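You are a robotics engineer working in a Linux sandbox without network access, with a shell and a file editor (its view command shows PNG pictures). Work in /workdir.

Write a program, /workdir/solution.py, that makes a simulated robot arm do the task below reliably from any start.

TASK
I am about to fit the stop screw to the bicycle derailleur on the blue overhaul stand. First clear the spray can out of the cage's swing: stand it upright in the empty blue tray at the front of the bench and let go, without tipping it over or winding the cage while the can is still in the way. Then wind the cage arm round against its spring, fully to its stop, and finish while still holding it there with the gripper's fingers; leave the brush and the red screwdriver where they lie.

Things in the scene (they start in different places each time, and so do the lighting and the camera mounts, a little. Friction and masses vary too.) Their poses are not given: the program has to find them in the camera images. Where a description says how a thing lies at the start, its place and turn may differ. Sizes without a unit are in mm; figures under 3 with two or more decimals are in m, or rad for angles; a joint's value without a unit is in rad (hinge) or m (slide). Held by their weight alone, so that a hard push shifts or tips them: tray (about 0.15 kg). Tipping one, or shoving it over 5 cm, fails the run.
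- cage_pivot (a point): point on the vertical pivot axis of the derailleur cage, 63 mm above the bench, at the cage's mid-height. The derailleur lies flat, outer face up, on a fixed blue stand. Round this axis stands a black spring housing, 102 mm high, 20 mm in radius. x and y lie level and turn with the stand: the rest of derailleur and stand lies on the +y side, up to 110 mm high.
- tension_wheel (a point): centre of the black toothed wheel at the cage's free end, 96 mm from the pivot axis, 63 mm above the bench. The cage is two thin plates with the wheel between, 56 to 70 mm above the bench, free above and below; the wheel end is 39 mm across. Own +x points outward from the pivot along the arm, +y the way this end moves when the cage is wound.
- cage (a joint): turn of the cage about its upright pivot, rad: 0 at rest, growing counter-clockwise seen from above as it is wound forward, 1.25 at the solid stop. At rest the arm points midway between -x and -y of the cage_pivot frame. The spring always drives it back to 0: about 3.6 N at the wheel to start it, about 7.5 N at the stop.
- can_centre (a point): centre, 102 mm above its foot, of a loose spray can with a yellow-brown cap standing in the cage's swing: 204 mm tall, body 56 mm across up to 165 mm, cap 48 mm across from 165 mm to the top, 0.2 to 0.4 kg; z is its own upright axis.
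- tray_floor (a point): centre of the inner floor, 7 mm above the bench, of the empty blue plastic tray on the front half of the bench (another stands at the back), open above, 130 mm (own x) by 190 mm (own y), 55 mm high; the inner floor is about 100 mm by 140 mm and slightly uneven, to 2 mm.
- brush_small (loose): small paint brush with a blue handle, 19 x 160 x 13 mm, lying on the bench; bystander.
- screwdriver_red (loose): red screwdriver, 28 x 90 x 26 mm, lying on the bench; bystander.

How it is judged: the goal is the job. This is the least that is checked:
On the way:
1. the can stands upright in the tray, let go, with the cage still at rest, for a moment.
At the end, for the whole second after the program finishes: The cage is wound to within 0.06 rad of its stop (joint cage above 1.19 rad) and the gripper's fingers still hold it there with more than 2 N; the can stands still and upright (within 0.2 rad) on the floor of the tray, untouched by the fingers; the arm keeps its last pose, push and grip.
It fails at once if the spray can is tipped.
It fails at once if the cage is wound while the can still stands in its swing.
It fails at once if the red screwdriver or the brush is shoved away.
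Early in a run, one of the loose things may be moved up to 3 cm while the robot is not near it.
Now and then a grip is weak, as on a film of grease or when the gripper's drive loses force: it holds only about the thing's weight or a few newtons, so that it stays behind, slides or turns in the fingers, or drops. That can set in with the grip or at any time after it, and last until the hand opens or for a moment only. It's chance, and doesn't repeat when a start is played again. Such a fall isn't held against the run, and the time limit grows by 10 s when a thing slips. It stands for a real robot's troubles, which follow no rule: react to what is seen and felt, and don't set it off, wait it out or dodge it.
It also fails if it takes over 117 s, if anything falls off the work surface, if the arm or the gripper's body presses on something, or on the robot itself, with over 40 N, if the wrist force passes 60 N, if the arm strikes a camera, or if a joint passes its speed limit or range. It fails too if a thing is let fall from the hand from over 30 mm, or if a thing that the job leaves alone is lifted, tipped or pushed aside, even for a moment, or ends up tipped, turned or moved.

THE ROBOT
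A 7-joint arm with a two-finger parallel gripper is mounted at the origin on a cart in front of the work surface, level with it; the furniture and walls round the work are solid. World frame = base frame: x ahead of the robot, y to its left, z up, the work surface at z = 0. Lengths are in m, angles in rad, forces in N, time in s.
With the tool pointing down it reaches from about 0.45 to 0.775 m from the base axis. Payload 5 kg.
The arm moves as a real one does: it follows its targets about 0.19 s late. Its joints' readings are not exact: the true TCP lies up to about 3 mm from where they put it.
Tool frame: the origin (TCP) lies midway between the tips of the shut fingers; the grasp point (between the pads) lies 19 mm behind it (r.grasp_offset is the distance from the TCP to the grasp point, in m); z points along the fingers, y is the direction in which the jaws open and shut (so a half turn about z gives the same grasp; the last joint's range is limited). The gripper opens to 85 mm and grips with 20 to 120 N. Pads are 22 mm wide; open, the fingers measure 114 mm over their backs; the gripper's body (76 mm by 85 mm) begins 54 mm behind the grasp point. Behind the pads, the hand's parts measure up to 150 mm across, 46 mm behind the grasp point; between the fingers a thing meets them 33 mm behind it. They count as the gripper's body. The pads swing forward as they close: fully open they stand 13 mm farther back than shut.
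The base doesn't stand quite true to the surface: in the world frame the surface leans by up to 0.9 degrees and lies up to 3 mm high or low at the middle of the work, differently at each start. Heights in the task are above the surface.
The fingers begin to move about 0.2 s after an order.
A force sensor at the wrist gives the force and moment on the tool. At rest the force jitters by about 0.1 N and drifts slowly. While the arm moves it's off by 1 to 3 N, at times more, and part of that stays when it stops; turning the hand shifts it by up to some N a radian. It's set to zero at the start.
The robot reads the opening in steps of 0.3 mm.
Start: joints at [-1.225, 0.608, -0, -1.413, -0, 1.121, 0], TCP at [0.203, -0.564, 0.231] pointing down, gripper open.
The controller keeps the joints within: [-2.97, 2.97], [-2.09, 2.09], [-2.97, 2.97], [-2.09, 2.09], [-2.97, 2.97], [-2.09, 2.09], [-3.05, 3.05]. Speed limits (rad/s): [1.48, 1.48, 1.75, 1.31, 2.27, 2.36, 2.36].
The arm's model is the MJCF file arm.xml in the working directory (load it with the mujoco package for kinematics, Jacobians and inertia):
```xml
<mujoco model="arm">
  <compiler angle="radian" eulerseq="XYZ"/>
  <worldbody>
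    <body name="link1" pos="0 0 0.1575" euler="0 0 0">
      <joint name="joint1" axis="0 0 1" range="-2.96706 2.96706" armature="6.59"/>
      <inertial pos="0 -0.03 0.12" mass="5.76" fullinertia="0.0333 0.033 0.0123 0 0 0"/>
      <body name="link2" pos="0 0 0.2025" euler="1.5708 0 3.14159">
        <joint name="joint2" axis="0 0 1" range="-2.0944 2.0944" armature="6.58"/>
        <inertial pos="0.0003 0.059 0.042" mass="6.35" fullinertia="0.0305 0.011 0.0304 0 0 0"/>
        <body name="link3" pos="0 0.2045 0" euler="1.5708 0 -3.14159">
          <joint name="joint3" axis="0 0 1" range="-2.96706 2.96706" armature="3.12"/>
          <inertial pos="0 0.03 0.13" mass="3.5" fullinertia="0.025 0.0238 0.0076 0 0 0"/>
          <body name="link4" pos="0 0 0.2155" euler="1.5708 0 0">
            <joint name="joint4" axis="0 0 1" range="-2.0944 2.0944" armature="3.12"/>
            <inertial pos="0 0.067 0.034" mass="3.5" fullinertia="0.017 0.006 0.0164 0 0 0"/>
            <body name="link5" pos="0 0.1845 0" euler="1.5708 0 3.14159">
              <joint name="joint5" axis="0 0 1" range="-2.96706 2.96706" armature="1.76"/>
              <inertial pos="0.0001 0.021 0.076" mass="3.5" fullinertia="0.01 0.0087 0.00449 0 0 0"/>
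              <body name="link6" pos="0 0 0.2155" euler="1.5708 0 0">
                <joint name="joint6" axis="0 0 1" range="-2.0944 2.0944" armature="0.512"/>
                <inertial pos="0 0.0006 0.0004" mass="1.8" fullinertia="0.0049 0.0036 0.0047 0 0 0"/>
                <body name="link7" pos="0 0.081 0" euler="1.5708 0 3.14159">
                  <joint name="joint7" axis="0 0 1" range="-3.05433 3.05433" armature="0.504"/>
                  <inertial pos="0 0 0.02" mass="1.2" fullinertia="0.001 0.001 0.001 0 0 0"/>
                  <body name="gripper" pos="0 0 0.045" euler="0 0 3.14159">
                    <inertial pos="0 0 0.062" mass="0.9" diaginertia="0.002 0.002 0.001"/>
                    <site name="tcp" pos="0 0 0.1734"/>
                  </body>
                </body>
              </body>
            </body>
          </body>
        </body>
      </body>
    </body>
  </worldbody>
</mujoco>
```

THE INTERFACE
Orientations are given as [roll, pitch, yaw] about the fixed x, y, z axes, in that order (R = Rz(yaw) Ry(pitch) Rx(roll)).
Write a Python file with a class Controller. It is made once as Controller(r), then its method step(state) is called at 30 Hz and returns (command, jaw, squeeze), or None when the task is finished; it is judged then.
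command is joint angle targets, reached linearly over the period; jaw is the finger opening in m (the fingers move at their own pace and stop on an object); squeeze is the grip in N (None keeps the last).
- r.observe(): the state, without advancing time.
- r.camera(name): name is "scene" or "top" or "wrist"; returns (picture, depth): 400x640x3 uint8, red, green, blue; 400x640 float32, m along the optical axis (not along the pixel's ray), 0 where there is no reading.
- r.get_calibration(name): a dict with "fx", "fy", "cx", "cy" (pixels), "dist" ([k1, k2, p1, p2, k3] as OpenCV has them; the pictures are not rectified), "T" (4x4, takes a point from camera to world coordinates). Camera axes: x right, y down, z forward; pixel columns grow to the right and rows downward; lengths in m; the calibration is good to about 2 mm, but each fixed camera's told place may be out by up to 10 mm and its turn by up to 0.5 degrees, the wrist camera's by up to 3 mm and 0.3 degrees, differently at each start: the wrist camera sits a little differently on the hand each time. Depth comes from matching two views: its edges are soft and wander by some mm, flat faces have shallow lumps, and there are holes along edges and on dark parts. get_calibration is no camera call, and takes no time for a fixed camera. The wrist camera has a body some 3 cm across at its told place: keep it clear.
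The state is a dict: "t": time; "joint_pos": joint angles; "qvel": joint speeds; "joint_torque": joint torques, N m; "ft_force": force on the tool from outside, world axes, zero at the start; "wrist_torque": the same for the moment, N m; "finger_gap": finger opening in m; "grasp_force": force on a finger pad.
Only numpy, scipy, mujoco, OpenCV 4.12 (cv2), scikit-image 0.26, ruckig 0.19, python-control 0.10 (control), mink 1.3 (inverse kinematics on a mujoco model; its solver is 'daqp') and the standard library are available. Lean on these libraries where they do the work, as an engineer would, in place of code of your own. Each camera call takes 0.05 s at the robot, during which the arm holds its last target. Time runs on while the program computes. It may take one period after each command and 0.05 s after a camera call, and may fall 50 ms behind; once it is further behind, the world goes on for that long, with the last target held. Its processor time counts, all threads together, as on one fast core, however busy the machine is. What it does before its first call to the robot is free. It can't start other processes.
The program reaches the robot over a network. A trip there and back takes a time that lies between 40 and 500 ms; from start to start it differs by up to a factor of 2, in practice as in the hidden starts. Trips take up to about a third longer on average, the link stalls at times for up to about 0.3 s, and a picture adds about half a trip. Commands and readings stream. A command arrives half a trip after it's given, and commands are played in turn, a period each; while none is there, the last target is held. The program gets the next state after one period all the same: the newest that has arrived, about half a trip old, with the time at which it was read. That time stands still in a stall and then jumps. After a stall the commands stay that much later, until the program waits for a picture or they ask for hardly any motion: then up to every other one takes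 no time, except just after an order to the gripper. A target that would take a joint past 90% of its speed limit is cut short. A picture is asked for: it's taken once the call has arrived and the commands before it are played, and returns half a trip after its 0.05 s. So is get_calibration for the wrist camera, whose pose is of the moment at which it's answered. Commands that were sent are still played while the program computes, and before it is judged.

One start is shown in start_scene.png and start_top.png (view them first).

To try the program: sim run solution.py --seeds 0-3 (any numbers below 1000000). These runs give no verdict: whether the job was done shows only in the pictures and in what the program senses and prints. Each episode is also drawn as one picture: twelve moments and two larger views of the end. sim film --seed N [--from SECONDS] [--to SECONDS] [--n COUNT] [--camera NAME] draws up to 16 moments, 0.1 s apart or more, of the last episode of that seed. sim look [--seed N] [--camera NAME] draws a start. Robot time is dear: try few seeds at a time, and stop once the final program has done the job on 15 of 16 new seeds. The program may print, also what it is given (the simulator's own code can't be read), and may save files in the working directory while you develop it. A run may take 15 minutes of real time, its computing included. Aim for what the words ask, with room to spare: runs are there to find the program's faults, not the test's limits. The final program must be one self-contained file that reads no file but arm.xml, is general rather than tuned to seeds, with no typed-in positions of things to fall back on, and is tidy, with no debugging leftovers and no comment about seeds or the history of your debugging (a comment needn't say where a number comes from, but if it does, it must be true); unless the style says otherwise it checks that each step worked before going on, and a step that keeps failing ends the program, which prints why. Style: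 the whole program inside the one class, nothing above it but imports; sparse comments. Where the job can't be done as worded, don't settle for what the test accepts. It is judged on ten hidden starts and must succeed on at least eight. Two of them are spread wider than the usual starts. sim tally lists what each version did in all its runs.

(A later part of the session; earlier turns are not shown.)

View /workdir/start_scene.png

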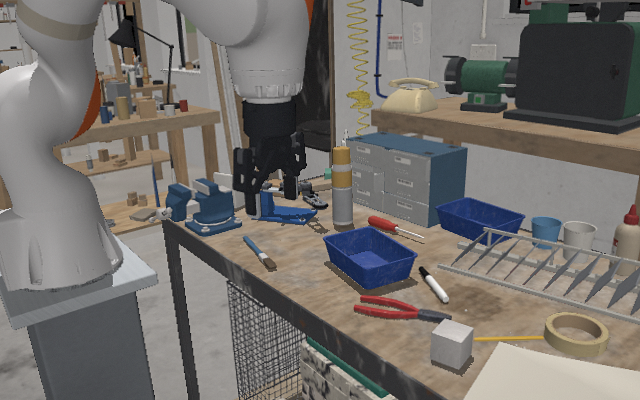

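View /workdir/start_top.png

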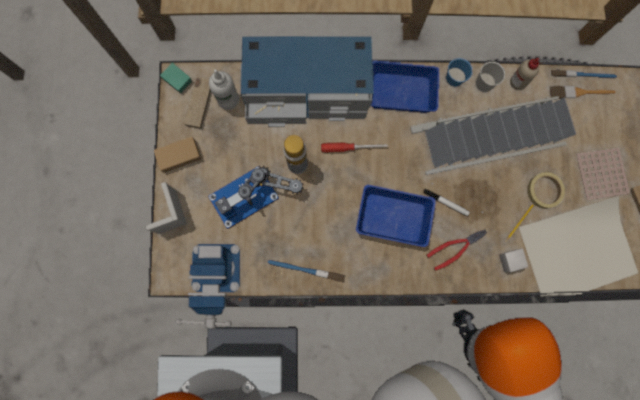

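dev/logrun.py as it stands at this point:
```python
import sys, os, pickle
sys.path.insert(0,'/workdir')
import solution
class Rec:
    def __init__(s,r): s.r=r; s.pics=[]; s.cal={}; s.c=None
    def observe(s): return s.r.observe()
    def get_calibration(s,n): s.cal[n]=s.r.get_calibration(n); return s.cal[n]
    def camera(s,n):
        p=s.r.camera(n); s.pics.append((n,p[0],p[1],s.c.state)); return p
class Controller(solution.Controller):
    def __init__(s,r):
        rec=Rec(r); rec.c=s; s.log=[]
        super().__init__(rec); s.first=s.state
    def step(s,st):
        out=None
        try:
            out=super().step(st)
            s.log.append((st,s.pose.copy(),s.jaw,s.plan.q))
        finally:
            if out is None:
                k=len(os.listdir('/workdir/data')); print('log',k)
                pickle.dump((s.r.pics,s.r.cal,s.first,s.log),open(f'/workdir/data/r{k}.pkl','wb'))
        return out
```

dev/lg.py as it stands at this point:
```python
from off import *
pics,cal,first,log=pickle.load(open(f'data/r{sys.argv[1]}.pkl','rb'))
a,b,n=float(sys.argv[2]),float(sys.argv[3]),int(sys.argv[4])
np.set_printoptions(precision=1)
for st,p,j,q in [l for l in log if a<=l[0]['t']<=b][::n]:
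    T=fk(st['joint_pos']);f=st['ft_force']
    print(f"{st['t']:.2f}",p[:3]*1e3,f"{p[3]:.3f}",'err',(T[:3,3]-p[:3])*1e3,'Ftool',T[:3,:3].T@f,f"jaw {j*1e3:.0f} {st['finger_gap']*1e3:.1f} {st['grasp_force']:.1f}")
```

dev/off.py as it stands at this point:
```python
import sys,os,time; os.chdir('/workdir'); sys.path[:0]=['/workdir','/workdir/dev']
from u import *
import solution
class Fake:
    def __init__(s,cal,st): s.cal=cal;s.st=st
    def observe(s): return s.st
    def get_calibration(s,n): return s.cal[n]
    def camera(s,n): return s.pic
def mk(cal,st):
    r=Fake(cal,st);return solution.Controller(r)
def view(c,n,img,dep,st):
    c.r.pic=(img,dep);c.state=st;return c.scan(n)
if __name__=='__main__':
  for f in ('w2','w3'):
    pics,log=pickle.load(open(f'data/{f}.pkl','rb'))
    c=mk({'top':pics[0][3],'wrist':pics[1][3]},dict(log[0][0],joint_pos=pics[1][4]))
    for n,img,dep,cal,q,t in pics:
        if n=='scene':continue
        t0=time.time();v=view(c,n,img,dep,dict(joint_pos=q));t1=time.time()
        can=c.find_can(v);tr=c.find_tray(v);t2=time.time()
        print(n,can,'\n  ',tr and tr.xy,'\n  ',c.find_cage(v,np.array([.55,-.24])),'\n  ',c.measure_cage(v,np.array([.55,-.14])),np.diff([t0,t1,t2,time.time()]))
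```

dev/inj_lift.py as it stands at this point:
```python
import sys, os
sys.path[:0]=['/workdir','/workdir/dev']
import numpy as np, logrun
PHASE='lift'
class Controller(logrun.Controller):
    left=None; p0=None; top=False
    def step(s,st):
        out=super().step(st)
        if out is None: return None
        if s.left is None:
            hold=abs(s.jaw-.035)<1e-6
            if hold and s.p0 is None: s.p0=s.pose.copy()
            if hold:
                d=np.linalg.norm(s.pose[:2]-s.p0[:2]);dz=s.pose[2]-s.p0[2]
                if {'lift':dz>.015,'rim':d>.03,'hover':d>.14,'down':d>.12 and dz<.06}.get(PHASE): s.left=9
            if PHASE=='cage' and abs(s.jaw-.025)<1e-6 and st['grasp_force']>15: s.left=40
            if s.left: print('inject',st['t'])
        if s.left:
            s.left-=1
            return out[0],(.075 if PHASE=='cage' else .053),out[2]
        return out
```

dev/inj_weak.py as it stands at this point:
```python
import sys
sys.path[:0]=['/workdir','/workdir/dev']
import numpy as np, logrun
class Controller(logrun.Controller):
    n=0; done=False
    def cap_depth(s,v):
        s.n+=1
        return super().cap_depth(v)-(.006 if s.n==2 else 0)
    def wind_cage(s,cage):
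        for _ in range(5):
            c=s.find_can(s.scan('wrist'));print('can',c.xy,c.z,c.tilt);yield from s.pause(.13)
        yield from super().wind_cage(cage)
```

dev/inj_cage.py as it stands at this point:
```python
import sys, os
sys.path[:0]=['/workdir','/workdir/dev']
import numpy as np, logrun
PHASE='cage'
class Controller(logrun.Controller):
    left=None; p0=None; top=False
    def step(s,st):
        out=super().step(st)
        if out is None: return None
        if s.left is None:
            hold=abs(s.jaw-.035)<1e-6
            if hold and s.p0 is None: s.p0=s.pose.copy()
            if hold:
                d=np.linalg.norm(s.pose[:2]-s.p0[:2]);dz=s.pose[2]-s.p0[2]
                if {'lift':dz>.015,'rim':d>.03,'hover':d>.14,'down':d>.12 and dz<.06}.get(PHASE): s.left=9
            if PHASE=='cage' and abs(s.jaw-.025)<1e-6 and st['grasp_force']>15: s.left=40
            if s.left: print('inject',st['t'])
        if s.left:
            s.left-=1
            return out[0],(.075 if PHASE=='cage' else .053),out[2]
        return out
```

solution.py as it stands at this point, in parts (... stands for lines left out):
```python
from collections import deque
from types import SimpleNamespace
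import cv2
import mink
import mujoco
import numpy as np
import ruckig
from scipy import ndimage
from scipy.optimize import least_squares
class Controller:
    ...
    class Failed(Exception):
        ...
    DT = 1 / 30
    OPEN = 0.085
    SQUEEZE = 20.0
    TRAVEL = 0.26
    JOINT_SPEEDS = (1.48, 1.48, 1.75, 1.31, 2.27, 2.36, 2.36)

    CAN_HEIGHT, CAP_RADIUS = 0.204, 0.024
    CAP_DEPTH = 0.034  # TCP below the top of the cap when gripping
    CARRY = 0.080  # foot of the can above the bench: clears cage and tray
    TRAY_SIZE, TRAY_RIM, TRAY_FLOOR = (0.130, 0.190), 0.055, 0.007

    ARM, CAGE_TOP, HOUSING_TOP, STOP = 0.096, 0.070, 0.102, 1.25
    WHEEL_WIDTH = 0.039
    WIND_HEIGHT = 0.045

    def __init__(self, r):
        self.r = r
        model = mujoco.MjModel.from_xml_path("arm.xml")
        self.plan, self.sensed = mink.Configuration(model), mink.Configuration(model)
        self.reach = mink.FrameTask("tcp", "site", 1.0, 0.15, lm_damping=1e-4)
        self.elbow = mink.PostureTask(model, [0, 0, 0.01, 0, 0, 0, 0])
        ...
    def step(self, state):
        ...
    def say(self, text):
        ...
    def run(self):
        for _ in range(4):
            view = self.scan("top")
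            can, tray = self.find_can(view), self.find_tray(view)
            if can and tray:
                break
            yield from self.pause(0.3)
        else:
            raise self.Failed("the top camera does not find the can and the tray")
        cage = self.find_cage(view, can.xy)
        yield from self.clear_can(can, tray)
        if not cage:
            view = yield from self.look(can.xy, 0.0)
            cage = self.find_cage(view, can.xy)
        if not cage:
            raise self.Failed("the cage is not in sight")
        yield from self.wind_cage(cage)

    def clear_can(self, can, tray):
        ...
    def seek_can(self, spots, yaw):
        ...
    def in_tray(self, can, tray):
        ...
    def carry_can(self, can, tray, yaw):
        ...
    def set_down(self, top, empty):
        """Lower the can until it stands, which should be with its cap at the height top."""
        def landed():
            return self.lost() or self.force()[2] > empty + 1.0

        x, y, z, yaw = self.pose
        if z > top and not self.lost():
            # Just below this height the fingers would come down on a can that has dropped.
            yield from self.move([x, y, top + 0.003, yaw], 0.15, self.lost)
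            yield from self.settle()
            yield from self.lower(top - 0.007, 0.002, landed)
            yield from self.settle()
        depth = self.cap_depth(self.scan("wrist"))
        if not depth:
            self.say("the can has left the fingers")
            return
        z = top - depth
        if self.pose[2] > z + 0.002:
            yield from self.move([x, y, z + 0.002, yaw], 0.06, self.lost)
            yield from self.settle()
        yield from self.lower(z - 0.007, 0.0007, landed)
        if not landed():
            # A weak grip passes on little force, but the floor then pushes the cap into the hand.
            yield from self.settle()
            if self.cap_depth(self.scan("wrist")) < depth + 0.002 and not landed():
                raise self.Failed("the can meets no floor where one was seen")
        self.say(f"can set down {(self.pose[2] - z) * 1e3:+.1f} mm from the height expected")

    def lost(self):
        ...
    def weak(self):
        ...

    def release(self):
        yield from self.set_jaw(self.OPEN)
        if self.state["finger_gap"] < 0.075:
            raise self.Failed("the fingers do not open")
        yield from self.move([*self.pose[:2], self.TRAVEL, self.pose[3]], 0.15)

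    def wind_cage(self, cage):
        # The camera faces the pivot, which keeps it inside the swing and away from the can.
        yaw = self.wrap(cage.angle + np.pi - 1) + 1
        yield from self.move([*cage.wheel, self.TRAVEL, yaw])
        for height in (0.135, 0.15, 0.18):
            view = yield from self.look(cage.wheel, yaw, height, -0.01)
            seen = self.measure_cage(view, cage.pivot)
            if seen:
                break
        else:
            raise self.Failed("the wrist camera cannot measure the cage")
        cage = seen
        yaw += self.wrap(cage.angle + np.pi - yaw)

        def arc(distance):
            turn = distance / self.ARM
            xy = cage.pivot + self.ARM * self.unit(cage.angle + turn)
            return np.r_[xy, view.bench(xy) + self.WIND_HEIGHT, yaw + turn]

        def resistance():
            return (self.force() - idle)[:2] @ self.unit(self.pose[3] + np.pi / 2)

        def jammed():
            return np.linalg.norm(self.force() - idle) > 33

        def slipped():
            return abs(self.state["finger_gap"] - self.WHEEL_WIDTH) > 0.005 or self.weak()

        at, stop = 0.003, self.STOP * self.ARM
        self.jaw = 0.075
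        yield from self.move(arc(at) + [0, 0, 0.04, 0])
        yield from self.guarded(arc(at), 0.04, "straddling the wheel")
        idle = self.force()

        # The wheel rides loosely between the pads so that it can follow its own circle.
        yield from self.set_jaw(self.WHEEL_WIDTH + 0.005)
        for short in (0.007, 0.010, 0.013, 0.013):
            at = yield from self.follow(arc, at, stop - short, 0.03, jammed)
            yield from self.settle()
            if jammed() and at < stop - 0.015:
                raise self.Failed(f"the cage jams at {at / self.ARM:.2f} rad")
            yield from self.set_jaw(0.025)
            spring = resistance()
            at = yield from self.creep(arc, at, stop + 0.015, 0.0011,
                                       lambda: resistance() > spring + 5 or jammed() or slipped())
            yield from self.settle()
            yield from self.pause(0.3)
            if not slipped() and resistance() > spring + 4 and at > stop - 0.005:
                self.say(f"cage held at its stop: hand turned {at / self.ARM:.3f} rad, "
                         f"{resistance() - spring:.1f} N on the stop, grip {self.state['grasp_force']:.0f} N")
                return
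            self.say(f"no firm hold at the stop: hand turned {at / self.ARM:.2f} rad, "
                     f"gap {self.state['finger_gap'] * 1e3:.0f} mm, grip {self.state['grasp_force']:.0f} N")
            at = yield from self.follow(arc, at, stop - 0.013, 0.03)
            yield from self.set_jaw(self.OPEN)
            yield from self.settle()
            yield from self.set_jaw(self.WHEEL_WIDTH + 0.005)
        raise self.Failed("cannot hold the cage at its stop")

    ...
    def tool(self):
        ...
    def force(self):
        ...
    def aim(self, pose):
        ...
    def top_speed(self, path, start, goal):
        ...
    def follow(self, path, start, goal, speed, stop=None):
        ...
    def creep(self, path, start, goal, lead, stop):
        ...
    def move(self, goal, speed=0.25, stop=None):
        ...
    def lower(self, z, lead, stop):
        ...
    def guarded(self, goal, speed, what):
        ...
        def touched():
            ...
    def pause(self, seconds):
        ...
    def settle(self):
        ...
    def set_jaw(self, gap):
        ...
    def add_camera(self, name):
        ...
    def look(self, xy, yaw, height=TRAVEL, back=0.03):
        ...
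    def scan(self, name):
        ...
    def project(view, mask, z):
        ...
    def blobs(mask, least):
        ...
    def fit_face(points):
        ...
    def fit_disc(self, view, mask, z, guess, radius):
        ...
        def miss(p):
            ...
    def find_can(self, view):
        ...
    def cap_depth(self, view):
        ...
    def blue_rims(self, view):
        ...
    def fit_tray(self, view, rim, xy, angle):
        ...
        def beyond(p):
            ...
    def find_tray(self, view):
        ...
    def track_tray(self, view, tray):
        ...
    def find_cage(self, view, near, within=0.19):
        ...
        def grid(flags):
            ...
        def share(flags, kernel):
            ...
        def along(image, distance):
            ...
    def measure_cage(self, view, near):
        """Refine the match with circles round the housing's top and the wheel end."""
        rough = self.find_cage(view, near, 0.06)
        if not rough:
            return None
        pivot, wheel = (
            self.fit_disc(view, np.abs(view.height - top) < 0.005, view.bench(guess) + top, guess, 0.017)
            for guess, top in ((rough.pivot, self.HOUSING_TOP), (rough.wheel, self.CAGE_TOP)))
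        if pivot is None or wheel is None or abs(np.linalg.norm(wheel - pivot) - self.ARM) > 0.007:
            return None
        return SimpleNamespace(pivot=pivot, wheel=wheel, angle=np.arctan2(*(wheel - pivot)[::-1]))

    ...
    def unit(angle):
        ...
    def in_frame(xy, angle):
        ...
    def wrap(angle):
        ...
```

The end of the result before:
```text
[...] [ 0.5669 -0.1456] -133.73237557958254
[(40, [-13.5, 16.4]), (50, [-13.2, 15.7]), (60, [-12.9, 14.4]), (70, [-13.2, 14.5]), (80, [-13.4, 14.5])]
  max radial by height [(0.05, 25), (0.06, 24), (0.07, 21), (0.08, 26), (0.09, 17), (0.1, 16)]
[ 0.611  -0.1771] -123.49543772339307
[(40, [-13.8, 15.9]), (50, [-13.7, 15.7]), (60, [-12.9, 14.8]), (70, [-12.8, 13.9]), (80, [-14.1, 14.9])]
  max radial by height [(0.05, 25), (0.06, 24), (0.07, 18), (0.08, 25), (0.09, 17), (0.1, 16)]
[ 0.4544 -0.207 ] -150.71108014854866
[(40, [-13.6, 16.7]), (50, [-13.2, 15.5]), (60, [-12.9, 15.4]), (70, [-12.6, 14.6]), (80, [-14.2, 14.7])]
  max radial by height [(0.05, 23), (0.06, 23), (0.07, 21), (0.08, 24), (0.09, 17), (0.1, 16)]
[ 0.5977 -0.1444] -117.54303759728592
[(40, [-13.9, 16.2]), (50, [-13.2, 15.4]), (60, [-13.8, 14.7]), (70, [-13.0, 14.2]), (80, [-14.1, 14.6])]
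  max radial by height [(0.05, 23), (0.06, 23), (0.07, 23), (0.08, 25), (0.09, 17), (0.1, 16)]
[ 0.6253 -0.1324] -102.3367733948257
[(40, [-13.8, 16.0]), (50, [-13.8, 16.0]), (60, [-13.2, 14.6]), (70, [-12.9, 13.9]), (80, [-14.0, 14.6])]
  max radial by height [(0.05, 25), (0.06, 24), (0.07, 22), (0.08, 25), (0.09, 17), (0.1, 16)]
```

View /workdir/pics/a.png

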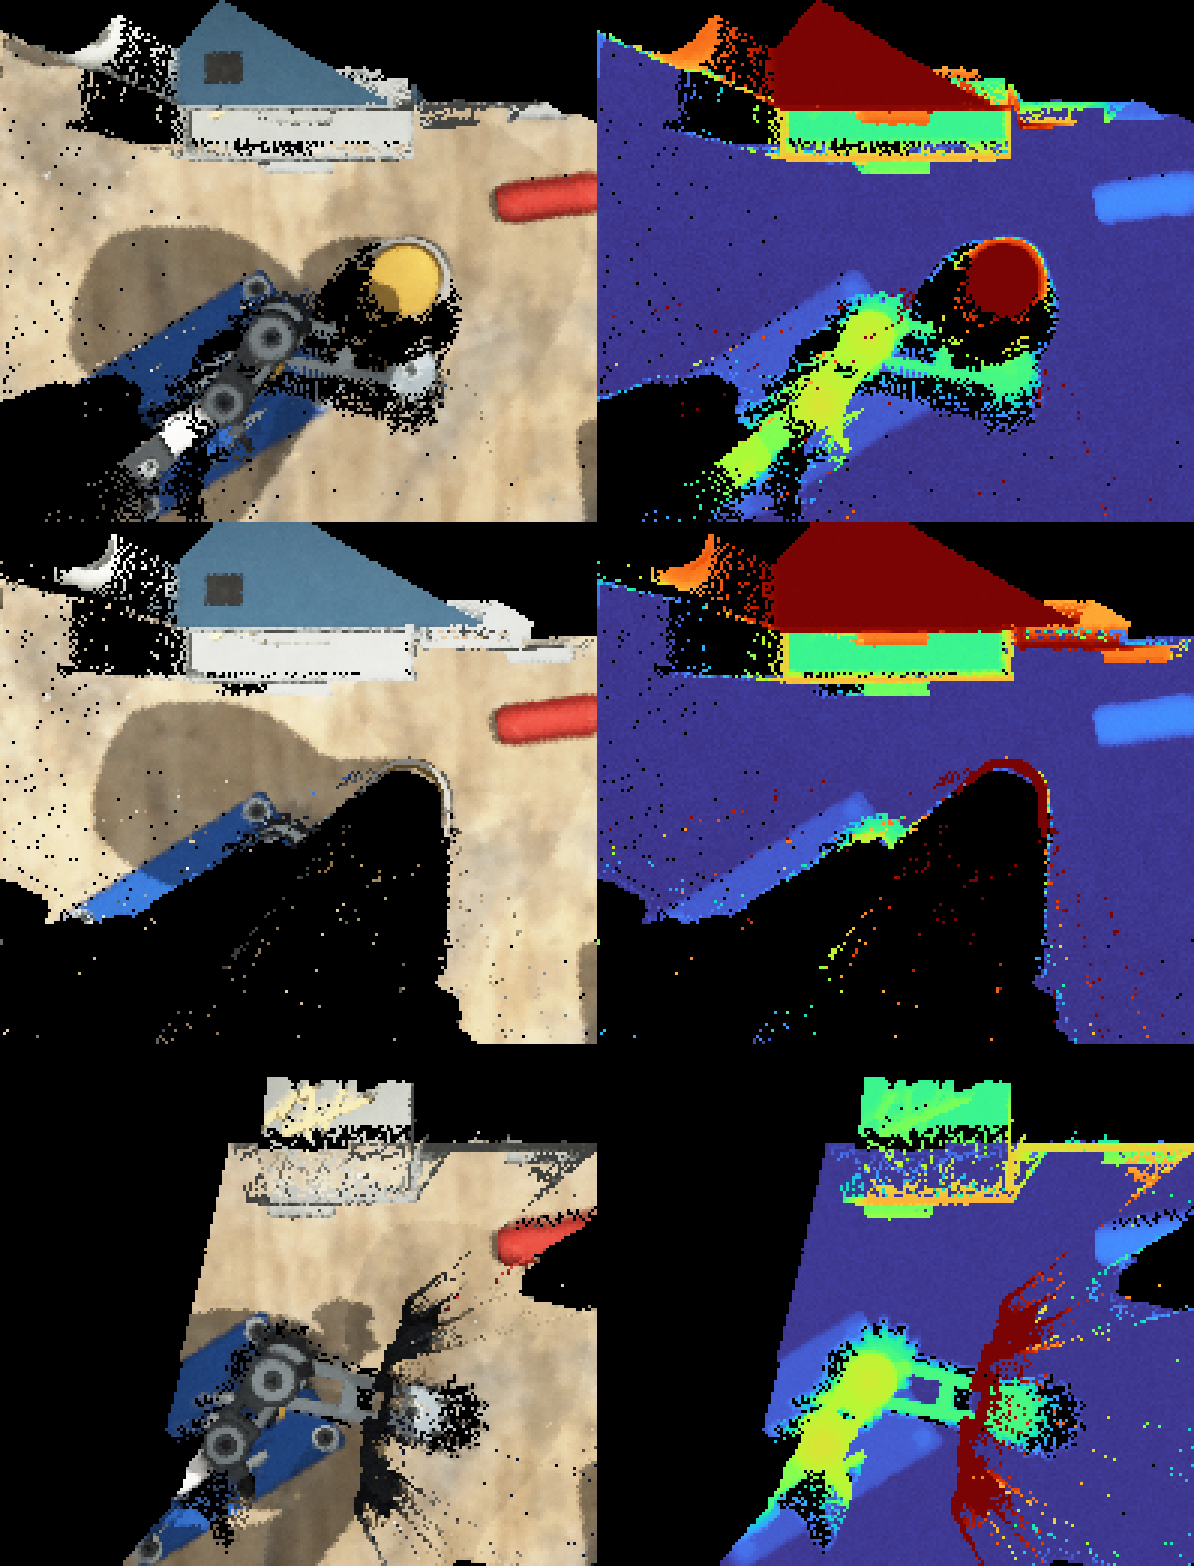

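```bash
cd /workdir; python - <<'E'
s=open('solution.py').read()
def rep(a,b,new):
    global s
    i=s.index(a);j=s.index(b,i);s=s[:i]+new+s[j:]
def sub(a,b):
    global s
    assert s.count(a)==1,a
    s=s.replace(a,b)
sub('''    WHEEL_WIDTH = 0.039
    WIND_HEIGHT = 0.045
''','''    # Held this near the pivot, the hand stays inside the circle that the wheel end sweeps.
    HOLD_RADIUS, HOLD_WIDTH, HOLD_HEIGHT = 0.058, 0.028, 0.047
''')
rep("    def wind_cage(","    # Motion",'''    def approach_cage(self, cage):
        """Measure the cage from close above; returns the hand's pose by distance along its swing."""
        # The camera faces the pivot, which keeps it inside the swing and away from the can.
        yaw = self.wrap(cage.angle + np.pi - 1) + 1
        yield from self.move([*cage.wheel, self.TRAVEL, yaw])
        for height in (0.135, 0.15, 0.18):
            view = yield from self.look(cage.wheel, yaw, height, -0.01)
            seen = self.measure_cage(view, cage.pivot)
            if seen:
                break
        else:
            raise self.Failed("the wrist camera cannot measure the cage")
        yaw += self.wrap(seen.angle + np.pi - yaw)

        def arc(distance):
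            turn = distance / self.HOLD_RADIUS
            xy = seen.pivot + self.HOLD_RADIUS * self.unit(seen.angle + turn)
            return np.r_[xy, view.bench(xy) + self.HOLD_HEIGHT, yaw + turn]

        return arc

    def wind_cage(self, arc):
        def resistance():
            return (self.force() - idle)[:2] @ self.unit(self.pose[3] + np.pi / 2)

        def jammed():
            return np.linalg.norm(self.force() - idle) > 38

        def slipped():
            return abs(self.state["finger_gap"] - self.HOLD_WIDTH) > 0.005 or self.weak()

        at, stop = 0.003, self.STOP * self.HOLD_RADIUS
        wide, loose = self.HOLD_WIDTH + 0.032, self.HOLD_WIDTH + 0.006
        self.jaw = wide
        yield from self.move(arc(at) + [0, 0, 0.075, 0])
        yield from self.guarded(arc(at), 0.05, "straddling the cage")
        idle = self.force()

        for short in (0.007, 0.010, 0.012, 0.012):
            # The arm rides loosely between the pads so that it can follow its own circle.
            yield from self.set_jaw(loose)
            at = yield from self.follow(arc, at, stop - short, 0.02, jammed)
            yield from self.settle()
            if jammed() and at < stop - 0.012:
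                raise self.Failed(f"the cage jams at {at / self.HOLD_RADIUS:.2f} rad")
            yield from self.set_jaw(0.015)
            spring = resistance()
            at = yield from self.creep(arc, at, stop + 0.012, 0.0011,
                                       lambda: resistance() > spring + 6 or jammed() or slipped())
            yield from self.settle()
            yield from self.pause(0.3)
            report = (f"hand turned {at / self.HOLD_RADIUS:.3f} rad, push {resistance() - spring:.1f} N above the "
                      f"spring's, gap {self.state['finger_gap'] * 1e3:.0f} mm, grip {self.state['grasp_force']:.0f} N")
            if resistance() > spring + 5 and at > stop - 0.004 and not slipped() and not jammed():
                self.say(f"cage held at its stop: {report}")
                return
            self.say(f"no firm hold at the stop: {report}")
            at = yield from self.follow(arc, at, stop - 0.012, 0.02)
            yield from self.set_jaw(self.OPEN)
            yield from self.settle()
        raise self.Failed("cannot hold the cage at its stop")

''')
sub("        yield from self.wind_cage(cage)\n","        arc = yield from self.approach_cage(cage)\n        yield from self.wind_cage(arc)\n")
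open('solution.py','w').write(s)
E
cat > dev/endpic.py <<'E'
import sys
sys.path[:0]=['/workdir','/workdir/dev']
import logrun
class Controller(logrun.Controller):
    def run(s):
        yield from super().run()
        yield from s.pause(1.0)
        s.scan('wrist')
E
sim run dev/endpic.py --seeds 101; cd dev; python lg.py 21 33 60 8
```

```text
seed 101: ran (53.09 s, 0.07 s of it while the program computed)
  peaks (forces smoothed over 0.04 s; joint_speed as a share of its limit): {'wrist_N': 26.84, 'joint_speed': 0.34}
  printed:
     14.7 s  can lifted, 3.1 N, cap 34 mm deep
     24.2 s  can set down -3.1 mm from the height expected
     27.6 s  can upright in the tray, 9 mm off centre
     50.0 s  cage held at its stop: hand turned 1.346 rad, push 10.9 N above the spring's, gap 31 mm, grip 31 N
    log 21
seed 101 drawn, picture: /workdir/pics/film_26_101.png
1 run
33.16 [ 605.7 -215.4  134.9] 1.327 err [-0.1 -0.3  0.1] Ftool [-3.8  1.2 -0. ] jaw 60 84.9 0.0
33.42 [ 613.7 -194.7  125.9] 1.391 err [ -8.2 -21.    9.1] Ftool [-3.8  1.3 -0. ] jaw 60 84.9 0.0
33.68 [ 615.7 -189.6  123.2] 1.407 err [-10.  -25.8  11.6] Ftool [-4.2  1.   0. ] jaw 60 82.8 0.0
33.96 [ 615.7 -189.6  110.9] 1.407 err [ -4.1 -10.7  17.3] Ftool [-3.3  1.5 -0.1] jaw 60 60.0 0.0
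34.19 [ 615.7 -189.6   97.6] 1.407 err [-0.5 -1.3 26.4] Ftool [-4.   1.3 -0.4] jaw 60 60.0 0.0
34.49 [ 615.7 -189.6   84.3] 1.407 err [ 0.  -0.  29.5] Ftool [-3.7  1.  -0.3] jaw 60 60.0 0.0
34.71 [ 615.7 -189.6   70.9] 1.407 err [ 0.   0.  32.3] Ftool [-3.6  0.6  0.1] jaw 60 60.0 0.0
34.98 [ 615.7 -189.6   57.6] 1.407 err [ 0.  -0.  31.9] Ftool [-4.1  1.  -0.3] jaw 60 60.0 0.0
35.28 [ 615.7 -189.6   48.6] 1.407 err [ 0.  -0.  25.9] Ftool [-4.3  0.5 -0.2] jaw 60 60.0 0.0
35.55 [ 615.7 -189.6   48.6] 1.407 err [ 0.   0.  13.8] Ftool [-3.5  1.3 -0.4] jaw 60 60.0 0.0
35.83 [ 615.7 -189.6   48.6] 1.407 err [-0.   0.   2.3] Ftool [-3.7  1.3  0.5] jaw 60 60.0 0.0
36.09 [ 615.7 -189.6   48.6] 1.407 err [-0.  -0.   0.1] Ftool [-3.9  0.9  0. ] jaw 60 60.0 0.0
36.34 [ 615.7 -189.6   48.6] 1.407 err [-0.  0. -0.] Ftool [-3.9  1.  -0.1] jaw 34 60.0 0.0
36.62 [ 615.7 -189.6   48.6] 1.407 err [ 0. -0.  0.] Ftool [-3.8  1.1 -0.1] jaw 34 60.0 0.0
36.88 [ 615.7 -189.6   48.6] 1.407 err [-0.  -0.1  0. ] Ftool [-3.8  1.1  0.2] jaw 34 46.9 0.0
37.11 [ 615.7 -189.6   48.6] 1.407 err [-0.1 -0.   0. ] Ftool [-3.7  0.1 -0.4] jaw 34 34.2 0.4
37.39 [ 618.7 -190.    48.7] 1.458 err [-3.1  0.4 -0.1] Ftool [-3.7  0.1 -0.5] jaw 34 34.2 0.4
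37.69 [ 624.  -190.4   48.8] 1.550 err [-8.4  0.8 -0.2] Ftool [-3.8  0.1 -0.6] jaw 34 34.2 0.5
37.94 [ 629.3 -190.2   48.9] 1.642 err [-12.1   0.5  -0.3] Ftool [-3.1 -4.4 -2.7] jaw 34 34.2 2.6
38.23 [ 634.6 -189.6   48.9] 1.734 err [-12.4  -0.7  -0.2] Ftool [-3.9 -5.1 -3. ] jaw 34 34.2 2.9
38.49 [ 639.8 -188.5   49. ] 1.826 err [-12.4  -1.9  -0.2] Ftool [-4.  -6.3 -3.6] jaw 34 34.2 3.2
38.75 [ 644.9 -186.9   49.1] 1.918 err [-12.4  -3.2  -0.2] Ftool [-5.5 -6.8 -3.1] jaw 34 34.2 3.4
39.00 [ 649.9 -184.9   49.1] 2.010 err [-12.4  -4.4  -0.2] Ftool [-6.8 -7.2 -3.8] jaw 34 34.2 3.7
39.30 [ 654.6 -182.4   49.2] 2.102 err [-11.4  -5.5  -0.2] Ftool [-7.4 -8.3 -4.2] jaw 34 34.2 4.0
39.52 [ 659.  -179.5   49.2] 2.194 err [-11.8  -7.   -0.1] Ftool [-8.1 -9.2 -4.6] jaw 34 34.2 4.3
39.83 [ 663.2 -176.2   49.3] 2.286 err [-10.2  -7.7  -0. ] Ftool [ -8.7 -10.1  -4.1] jaw 34 34.2 4.6
40.08 [ 667.1 -172.5   49.3] 2.378 err [-9.7 -9.   0.1] Ftool [-10.8 -10.4  -4.2] jaw 34 34.2 5.0
40.36 [ 670.6 -168.5   49.3] 2.470 err [-8.7 -9.8  0.1] Ftool [-11.7 -12.1  -4. ] jaw 34 34.2 5.3
40.62 [ 671.1 -167.8   49.3] 2.484 err [-5.3 -7.2  0.2] Ftool [-12.6 -12.9  -4.2] jaw 34 34.2 5.7
40.89 [ 671.1 -167.8   49.3] 2.484 err [-1.4 -3.4  0.3] Ftool [-14.4 -13.8  -2.5] jaw 34 34.2 6.0
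41.16 [ 671.1 -167.8   49.3] 2.484 err [ 0.  -1.8  0.3] Ftool [-14.8 -14.1  -2.8] jaw 34 34.2 6.1
41.41 [ 671.1 -167.8   49.3] 2.484 err [ 0.1 -1.7  0.3] Ftool [-14.7 -14.1  -2.9] jaw 34 34.2 6.1
41.69 [ 671.1 -167.8   49.3] 2.484 err [ 0.1 -1.7  0.3] Ftool [-14.6 -14.2  -2.9] jaw 15 34.2 6.1
41.95 [ 671.1 -167.8   49.3] 2.484 err [ 0.1 -1.6  0.3] Ftool [-14.7 -14.2  -3. ] jaw 15 34.2 6.1
42.23 [ 671.1 -167.8   49.3] 2.484 err [ 0.3 -1.6  0.5] Ftool [-13.9 -12.8  -5.9] jaw 15 30.7 20.8
42.49 [ 671.6 -167.2   49.3] 2.497 err [-0.1 -2.2  0.5] Ftool [-14.  -12.9  -5.7] jaw 15 30.7 20.8
42.76 [ 671.8 -166.8   49.3] 2.505 err [-0.4 -2.5  0.5] Ftool [-14.1 -12.8  -5.7] jaw 15 30.7 20.8
43.02 [ 672.1 -166.5   49.3] 2.513 err [-0.3 -2.5  0.5] Ftool [-14.4 -12.9  -5.7] jaw 15 30.7 20.9
43.27 [ 672.5 -166.    49.3] 2.523 err [-0.3 -2.5  0.5] Ftool [-14.6 -12.9  -5.7] jaw 15 30.7 20.9
43.56 [ 672.7 -165.7   49.3] 2.529 err [-0.3 -2.5  0.4] Ftool [-14.8 -13.1  -5. ] jaw 15 30.7 21.0
43.83 [ 673.  -165.2   49.3] 2.540 err [-0.3 -2.5  0.5] Ftool [-14.9 -13.1  -5.1] jaw 15 30.7 21.0
44.09 [ 673.2 -164.9   49.3] 2.546 err [-0.2 -2.6  0.5] Ftool [-15.1 -13.4  -5. ] jaw 15 30.7 21.0
44.32 [ 673.6 -164.4   49.3] 2.557 err [-0.2 -2.6  0.5] Ftool [-15.4 -13.1  -4.8] jaw 15 30.7 21.0
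44.62 [ 673.8 -164.1   49.3] 2.563 err [-0.2 -2.6  0.5] Ftool [-15.6 -13.2  -5. ] jaw 15 30.7 21.1
44.90 [ 674.1 -163.5   49.3] 2.575 err [-0.1 -2.6  0.5] Ftool [-15.7 -13.2  -4.5] jaw 15 30.7 21.1
45.10 [ 674.3 -163.3   49.3] 2.580 err [-0.1 -2.6  0.5] Ftool [-16.  -13.1  -4.5] jaw 15 30.7 21.1
45.36 [ 674.6 -162.8   49.3] 2.590 err [-0.1 -2.7  0.5] Ftool [-16.2 -13.4  -4.3] jaw 15 30.7 21.2
45.68 [ 674.9 -162.3   49.3] 2.599 err [-0.  -2.7  0.5] Ftool [-16.4 -13.4  -3.9] jaw 15 30.7 21.2
45.93 [ 675.1 -161.9   49.3] 2.607 err [-0.  -2.7  0.5] Ftool [-16.6 -13.4  -4.1] jaw 15 30.7 21.2
46.19 [ 675.4 -161.5   49.3] 2.616 err [-0.  -2.7  0.5] Ftool [-16.4 -13.5  -4. ] jaw 15 30.7 21.2
46.49 [ 675.7 -161.    49.3] 2.626 err [ 0.  -2.7  0.5] Ftool [-16.9 -13.5  -3.8] jaw 15 30.7 21.2
46.75 [ 675.9 -160.5   49.3] 2.635 err [ 0.1 -2.7  0.5] Ftool [-17.2 -14.   -3.6] jaw 15 30.7 21.3
47.02 [ 676.2 -160.1   49.3] 2.644 err [ 0.1 -2.8  0.6] Ftool [-17.4 -13.7  -3.3] jaw 15 30.7 21.3
47.25 [ 676.3 -159.7   49.3] 2.650 err [ 0.1 -2.8  0.5] Ftool [-17.6 -13.7  -3.1] jaw 15 30.7 21.3
47.55 [ 676.6 -159.2   49.3] 2.661 err [ 0.2 -2.8  0.5] Ftool [-17.8 -13.8  -3. ] jaw 15 30.7 21.3
47.82 [ 676.8 -158.8   49.3] 2.669 err [ 0.2 -2.8  0.6] Ftool [-18.1 -13.8  -2.6] jaw 15 30.7 21.4
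48.08 [ 677.1 -158.3   49.3] 2.679 err [ 0.2 -2.8  0.6] Ftool [-18.3 -13.8  -2.8] jaw 15 30.7 21.4
48.33 [ 677.3 -157.9   49.3] 2.686 err [ 0.3 -2.8  0.6] Ftool [-18.5 -14.   -2.6] jaw 15 30.7 21.4
48.62 [ 677.5 -157.4   49.3] 2.696 err [ 0.3 -2.9  0.6] Ftool [-18.7 -14.2  -2.3] jaw 15 30.7 21.4
48.90 [ 677.6 -157.2   49.3] 2.700 err [ 0.3 -2.9  0.6] Ftool [-17.9 -18.   -3.3] jaw 15 30.7 24.5
49.13 [ 677.7 -157.1   49.3] 2.701 err [ 0.3 -2.8  0.6] Ftool [-17.4 -21.6  -3.9] jaw 15 30.7 27.7
49.41 [ 677.7 -157.1   49.3] 2.701 err [ 0.4 -2.6  0.6] Ftool [-16.8 -23.7  -4.6] jaw 15 30.7 30.2
49.70 [ 677.7 -157.1   49.3] 2.701 err [ 0.4 -2.7  0.5] Ftool [-16.7 -24.3  -4.8] jaw 15 30.7 30.9
49.96 [ 677.7 -157.1   49.3] 2.701 err [ 0.4 -2.6  0.5] Ftool [-16.6 -24.2  -4.8] jaw 15 30.7 30.9
50.23 [ 677.7 -157.1   49.3] 2.701 err [ 0.4 -2.7  0.5] Ftool [-16.5 -24.3  -5.1] jaw 15 30.7 30.9
50.48 [ 677.7 -157.1   49.3] 2.701 err [ 0.3 -2.6  0.5] Ftool [-16.9 -24.2  -4.9] jaw 15 30.7 30.9
50.75 [ 677.7 -157.1   49.3] 2.701 err [ 0.4 -2.7  0.6] Ftool [-16.7 -24.2  -4.8] jaw 15 30.7 30.9
51.01 [ 677.7 -157.1   49.3] 2.701 err [ 0.4 -2.7  0.5] Ftool [-16.7 -24.1  -4.9] jaw 15 30.7 30.9
```

View /workdir/pics/film_26_101.png

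```bash
cd /workdir/dev; cat > ang.py <<'E'
from off import *
def arm_angle(c,v,bench,pivot,angle):
    h=v.points[...,2]-bench
    p=c.fit_disc(v,v.valid&(abs(h-.102)<.005),bench+.102,pivot,.017)
    uv=c.in_frame(c.project(v,v.valid&(abs(h-.0705)<.002),bench+.07)-p,angle)
    uv=uv[(uv[:,0]>.034)&(uv[:,0]<.044)&(abs(uv[:,1])<.026)]
    e=np.percentile(uv[:,1],[1,99]);return angle+e.mean()/.039,p,e
for k in sys.argv[1:]:
  pics,cal,first,log=pickle.load(open(f'data/r{k}.pkl','rb'))
  c=mk(cal,first);v=view(c,*pics[0]);can=c.find_can(v);g=c.find_cage(v,can.xy)
  v=view(c,*pics[-2]);m=c.measure_cage(v,g.pivot);b=v.bench(m.pivot)
  a0=arm_angle(c,v,b,m.pivot,m.angle);v=view(c,*pics[-1]);a1=arm_angle(c,v,b,m.pivot,m.angle+1.25)
  print(a0,a1,a1[0]-a0[0])
E
python ang.py 21
```

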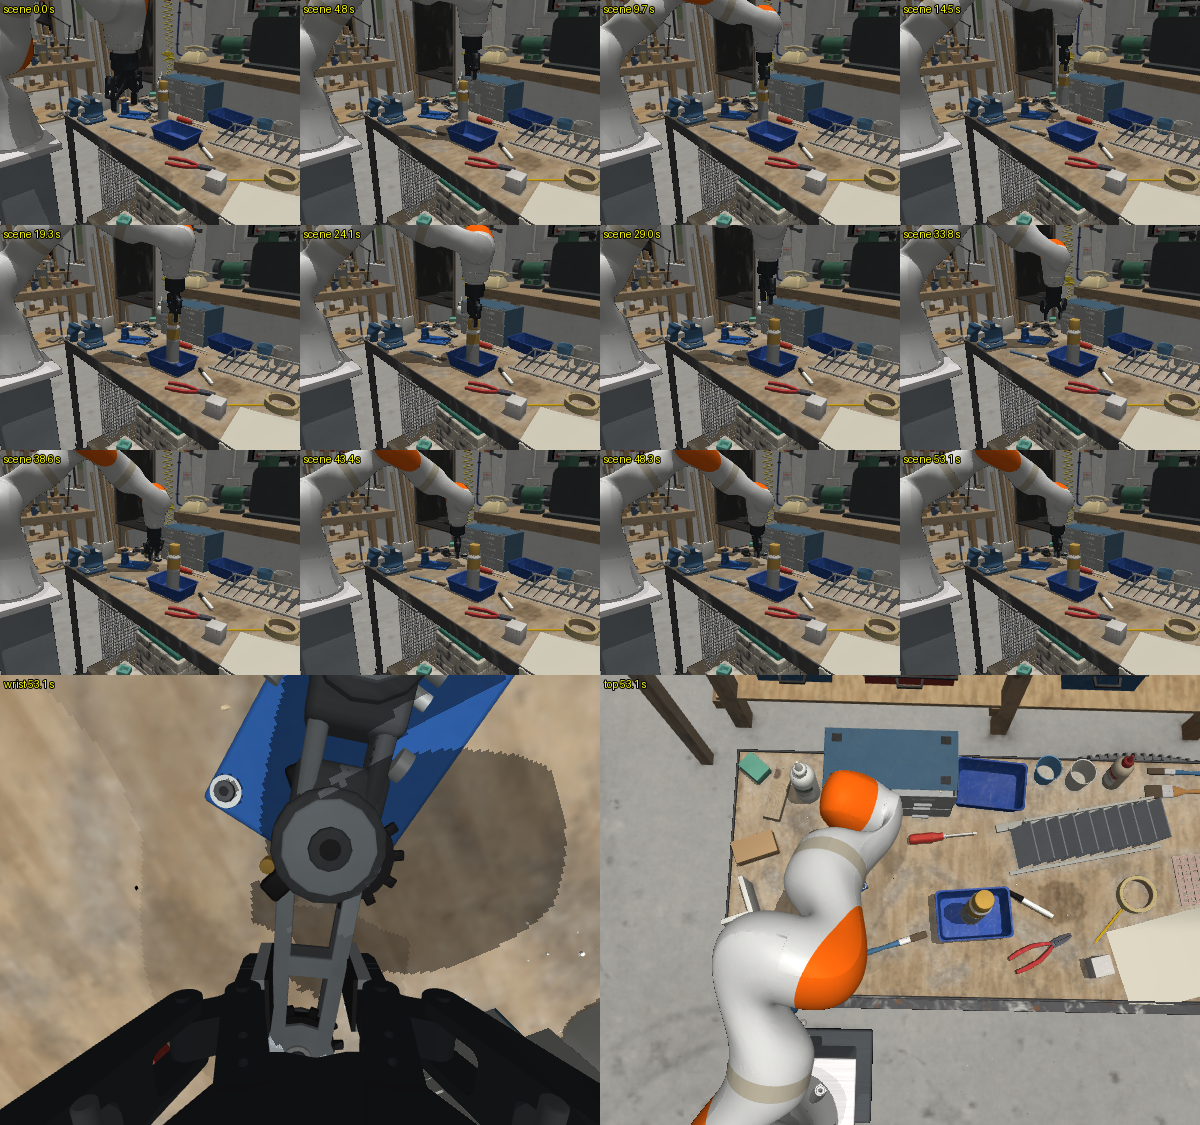

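```text
(np.float64(-1.7577082232447951), array([ 0.6254, -0.1326]), array([-0.0137,  0.016 ])) (np.float64(-0.5045414287569401), array([ 0.6267, -0.1308]), array([-0.014 ,  0.0165])) 1.253166794487855
```

```bash
cd /workdir; python - <<'E'
s=open('solution.py').read()
def rep(a,b,new):
    global s
    i=s.index(a);j=s.index(b,i);s=s[:i]+new+s[j:]
def sub(a,b):
    global s
    assert s.count(a)==1,a
    s=s.replace(a,b)
sub("0.058, 0.028, 0.047","0.058, 0.030, 0.047")
rep("    def approach_cage(","        def resistance",'''    def approach_cage(self, cage):
        """Measure the cage from close above."""
        # The camera faces the pivot, which keeps it inside the swing and away from the can.
        yaw = self.wrap(cage.angle + np.pi - 1) + 1
        yield from self.move([*cage.wheel, self.TRAVEL, yaw])
        for height in (0.135, 0.15, 0.18):
            view = yield from self.look(cage.wheel, yaw, height, -0.01)
            seen = self.measure_cage(view, cage.pivot)
            if seen:
                return seen
        raise self.Failed("the wrist camera cannot measure the cage")

    def wind_cage(self, cage):
        yaw = self.pose[3] + self.wrap(cage.angle + np.pi - self.pose[3])

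        def arc(distance):
            # Arm and fingers give under the spring's load, so the cage turns a little less than the target.
            turn = distance / self.HOLD_RADIUS
            xy = cage.pivot + self.HOLD_RADIUS * self.unit(cage.angle + turn)
            return np.r_[xy, cage.bench(xy) + self.HOLD_HEIGHT, yaw + 0.96 * turn]

''')
sub('''        arc = yield from self.approach_cage(cage)
        yield from self.wind_cage(arc)''','''        cage = yield from self.approach_cage(cage)
        yield from self.wind_cage(cage)''')
sub("self.HOLD_WIDTH) > 0.005","self.HOLD_WIDTH) > 0.006")
sub("self.HOLD_WIDTH + 0.032, self.HOLD_WIDTH + 0.006","self.HOLD_WIDTH + 0.030, self.HOLD_WIDTH + 0.005")
rep('''            yield from self.pause(0.3)
            report''','''            at = yield from self.follow(arc, at, stop - 0.012''','''            seen = self.arm_direction(self.scan("wrist"), cage, self.STOP)
            turned = at / self.HOLD_RADIUS if seen is None else seen - cage.rest
            yield
            yield from self.pause(0.2)
            report = (f"{'hand' if seen is None else 'cage'} turned {turned:.3f} rad, "
                      f"{resistance() - spring:.1f} N on top of the spring's force, "
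                      f"gap {self.state['finger_gap'] * 1e3:.0f} mm, grip {self.state['grasp_force']:.0f} N")
            if resistance() > spring + 5 and turned > self.STOP - 0.05 and not slipped() and not jammed():
                self.say(f"held at the stop: {report}")
                return
            self.say(f"no firm hold at the stop: {report}")
''')
sub('''        return SimpleNamespace(pivot=pivot, wheel=wheel, angle=np.arctan2(*(wheel - pivot)[::-1]))
''','''        cage = SimpleNamespace(pivot=pivot, angle=np.arctan2(*(wheel - pivot)[::-1]), bench=view.bench)
        cage.rest = self.arm_direction(view, cage, 0.0)
        return None if cage.rest is None else cage

    def arm_direction(self, view, cage, turn):
        """Direction of the cage's arm just outside the housing, sought near the given turn."""
        def level(height, band):
            z = cage.bench(cage.pivot) + height
            return view.valid & (np.abs(view.points[..., 2] - z) < band), z

        pivot = self.fit_disc(view, *level(self.HOUSING_TOP, 0.005), cage.pivot, 0.017)
        if pivot is None:
            return None
        along, across = self.in_frame(self.project(view, *level(self.CAGE_TOP, 0.003)) - pivot, cage.angle + turn).T
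        across = across[(np.abs(along - 0.037) < 0.004) & (np.abs(across) < 0.028)]
        if len(across) < 30:
            return None
        low, high = np.percentile(across, [1, 99])
        if abs(high - low - self.HOLD_WIDTH) > 0.004:
            return None
        return cage.angle + turn + np.arctan2((low + high) / 2, 0.037)
''')
open('solution.py','w').write(s)
E
cd dev; python - <<'E'
from off import *
for k in (4,6,7,8,9,10,11,12,13,14,17,19,20,21):
  pics,cal,first,log=pickle.load(open(f'data/r{k}.pkl','rb'))
  c=mk(cal,first);v=view(c,*pics[0]);can=c.find_can(v);g=c.find_cage(v,can.xy)
  m=c.measure_cage(view(c,*pics[-2 if k==21 else -1]),g.pivot);print(k,m.rest-m.angle)
print(c.arm_direction(view(c,*pics[-1]),m,1.25)-m.rest)
E
cd ..; sim run solution.py --seeds 104-107
```

```text
4 0.03923145711202469
6 0.03950643742358473
7 0.03204510297674412
8 0.03167194691280484
9 0.04418346583107802
10 0.03752308800452209
11 0.04128621332695337
12 0.02642967285601694
13 0.033953834538367644
14 0.028095188298013607
17 0.0385522284696016
19 0.04365475380948203
20 0.034210625863116295
21 0.03672931836730298
1.2481213224126675
seed 104: ran (60.16 s, 0.23 s of it while the program computed)
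  peaks (forces smoothed over 0.04 s; joint_speed as a share of its limit): {'wrist_N': 29.81, 'joint_speed': 0.31}
  printed:
     16.8 s  can lifted, 3.2 N, cap 34 mm deep
     27.0 s  can set down -2.0 mm from the height expected
     30.9 s  can upright in the tray, 10 mm off centre
     58.3 s  held at the stop: cage turned 1.233 rad, 12.4 N on top of the spring's force, gap 30 mm, grip 31 N
seed 105: ran (48.04 s, 0.29 s of it while the program computed)
  peaks (forces smoothed over 0.04 s; joint_speed as a share of its limit): {'wrist_N': 30.58, 'joint_speed': 0.35}
  printed:
     14.7 s  can lifted, 3.6 N, cap 34 mm deep
     22.2 s  can set down -0.8 mm from the height expected
     25.7 s  can upright in the tray, 9 mm off centre
     46.4 s  held at the stop: cage turned 1.252 rad, 10.1 N on top of the spring's force, gap 30 mm, grip 23 N
seed 106: ran (46.86 s, 0.14 s of it while the program computed)
  peaks (forces smoothed over 0.04 s; joint_speed as a share of its limit): {'wrist_N': 30.75, 'joint_speed': 0.34}
  printed:
     13.7 s  can lifted, 2.1 N, cap 34 mm deep
     19.9 s  can set down +0.7 mm from the height expected
     23.3 s  can upright in the tray, 9 mm off centre
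     45.2 s  held at the stop: cage turned 1.233 rad, 11.5 N on top of the spring's force, gap 30 mm, grip 30 N
seed 107: ran (50.52 s, 0.15 s of it while the program computed)
  peaks (forces smoothed over 0.04 s; joint_speed as a share of its limit): {'wrist_N': 29.88, 'joint_speed': 0.37}
  printed:
     14.1 s  can lifted, 2.6 N, cap 34 mm deep
     21.8 s  can set down -1.1 mm from the height expected
     25.4 s  can upright in the tray, 8 mm off centre
     48.8 s  held at the stop: cage turned 1.247 rad, 11.0 N on top of the spring's force, gap 30 mm, grip 30 N
seed 104 drawn, picture: /workdir/pics/film_30_104.png
seed 105 drawn, picture: /workdir/pics/film_30_105.png
seed 106 drawn, picture: /workdir/pics/film_30_106.png
seed 107 drawn, picture: /workdir/pics/film_30_107.png
4 run
```

```bash
cd /workdir; sed -i 's/self.force() - idle) > 38/self.force() - idle) > 42/; s/if self.pose\[2\] > z + 0.002:/if self.pose[2] > z + 0.003:/; s/\[x, y, z + 0.002, yaw\]/[x, y, z + 0.003, yaw]/' solution.py
sed -i "s/abs(s.jaw-.025)<1e-6/abs(s.jaw-.015)<1e-6/; s/(.075 if/(.085 if/" dev/inject_t.py; for p in lift cage; do sed "s/@P@/$p/" dev/inject_t.py > dev/inj_$p.py; done
sim run dev/inj_cage.py --seeds 7; sim run dev/inj_lift.py --seeds 5
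```

View /workdir/pics/film_30_106.png

```text
seed 7: ran (71.1 s, 0.23 s of it while the program computed)
  peaks (forces smoothed over 0.04 s; joint_speed as a share of its limit): {'wrist_N': 30.3, 'joint_speed': 0.6}
  printed:
     17.2 s  can lifted, 2.6 N, cap 34 mm deep
     28.1 s  can set down -1.6 mm from the height expected
     31.9 s  can upright in the tray, 7 mm off centre
    inject 47.125
     49.9 s  no firm hold at the stop: cage turned 0.871 rad, -0.5 N on top of the spring's force, gap 30 mm, grip 25 N
     69.2 s  held at the stop: cage turned 1.252 rad, 12.6 N on top of the spring's force, gap 30 mm, grip 29 N
    log 22
seed 7 drawn, picture: /workdir/pics/film_31_7.png
1 run
seed 5: ran (61.4 s, 0.11 s of it while the program computed)
  peaks (forces smoothed over 0.04 s; joint_speed as a share of its limit): {'wrist_N': 33.32, 'joint_speed': 0.29}
  printed:
    inject 12.95
     14.2 s  weak grip: 0 N, cap 0 mm deep
     14.2 s  the can has left the fingers
     25.9 s  can lifted, 3.2 N, cap 34 mm deep
     35.4 s  can set down -2.0 mm from the height expected
     39.0 s  can upright in the tray, 10 mm off centre
     59.7 s  held at the stop: cage turned 1.241 rad, 12.2 N on top of the spring's force, gap 30 mm, grip 25 N
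    log 23
seed 5 drawn, picture: /workdir/pics/film_32_5.png
1 run
```

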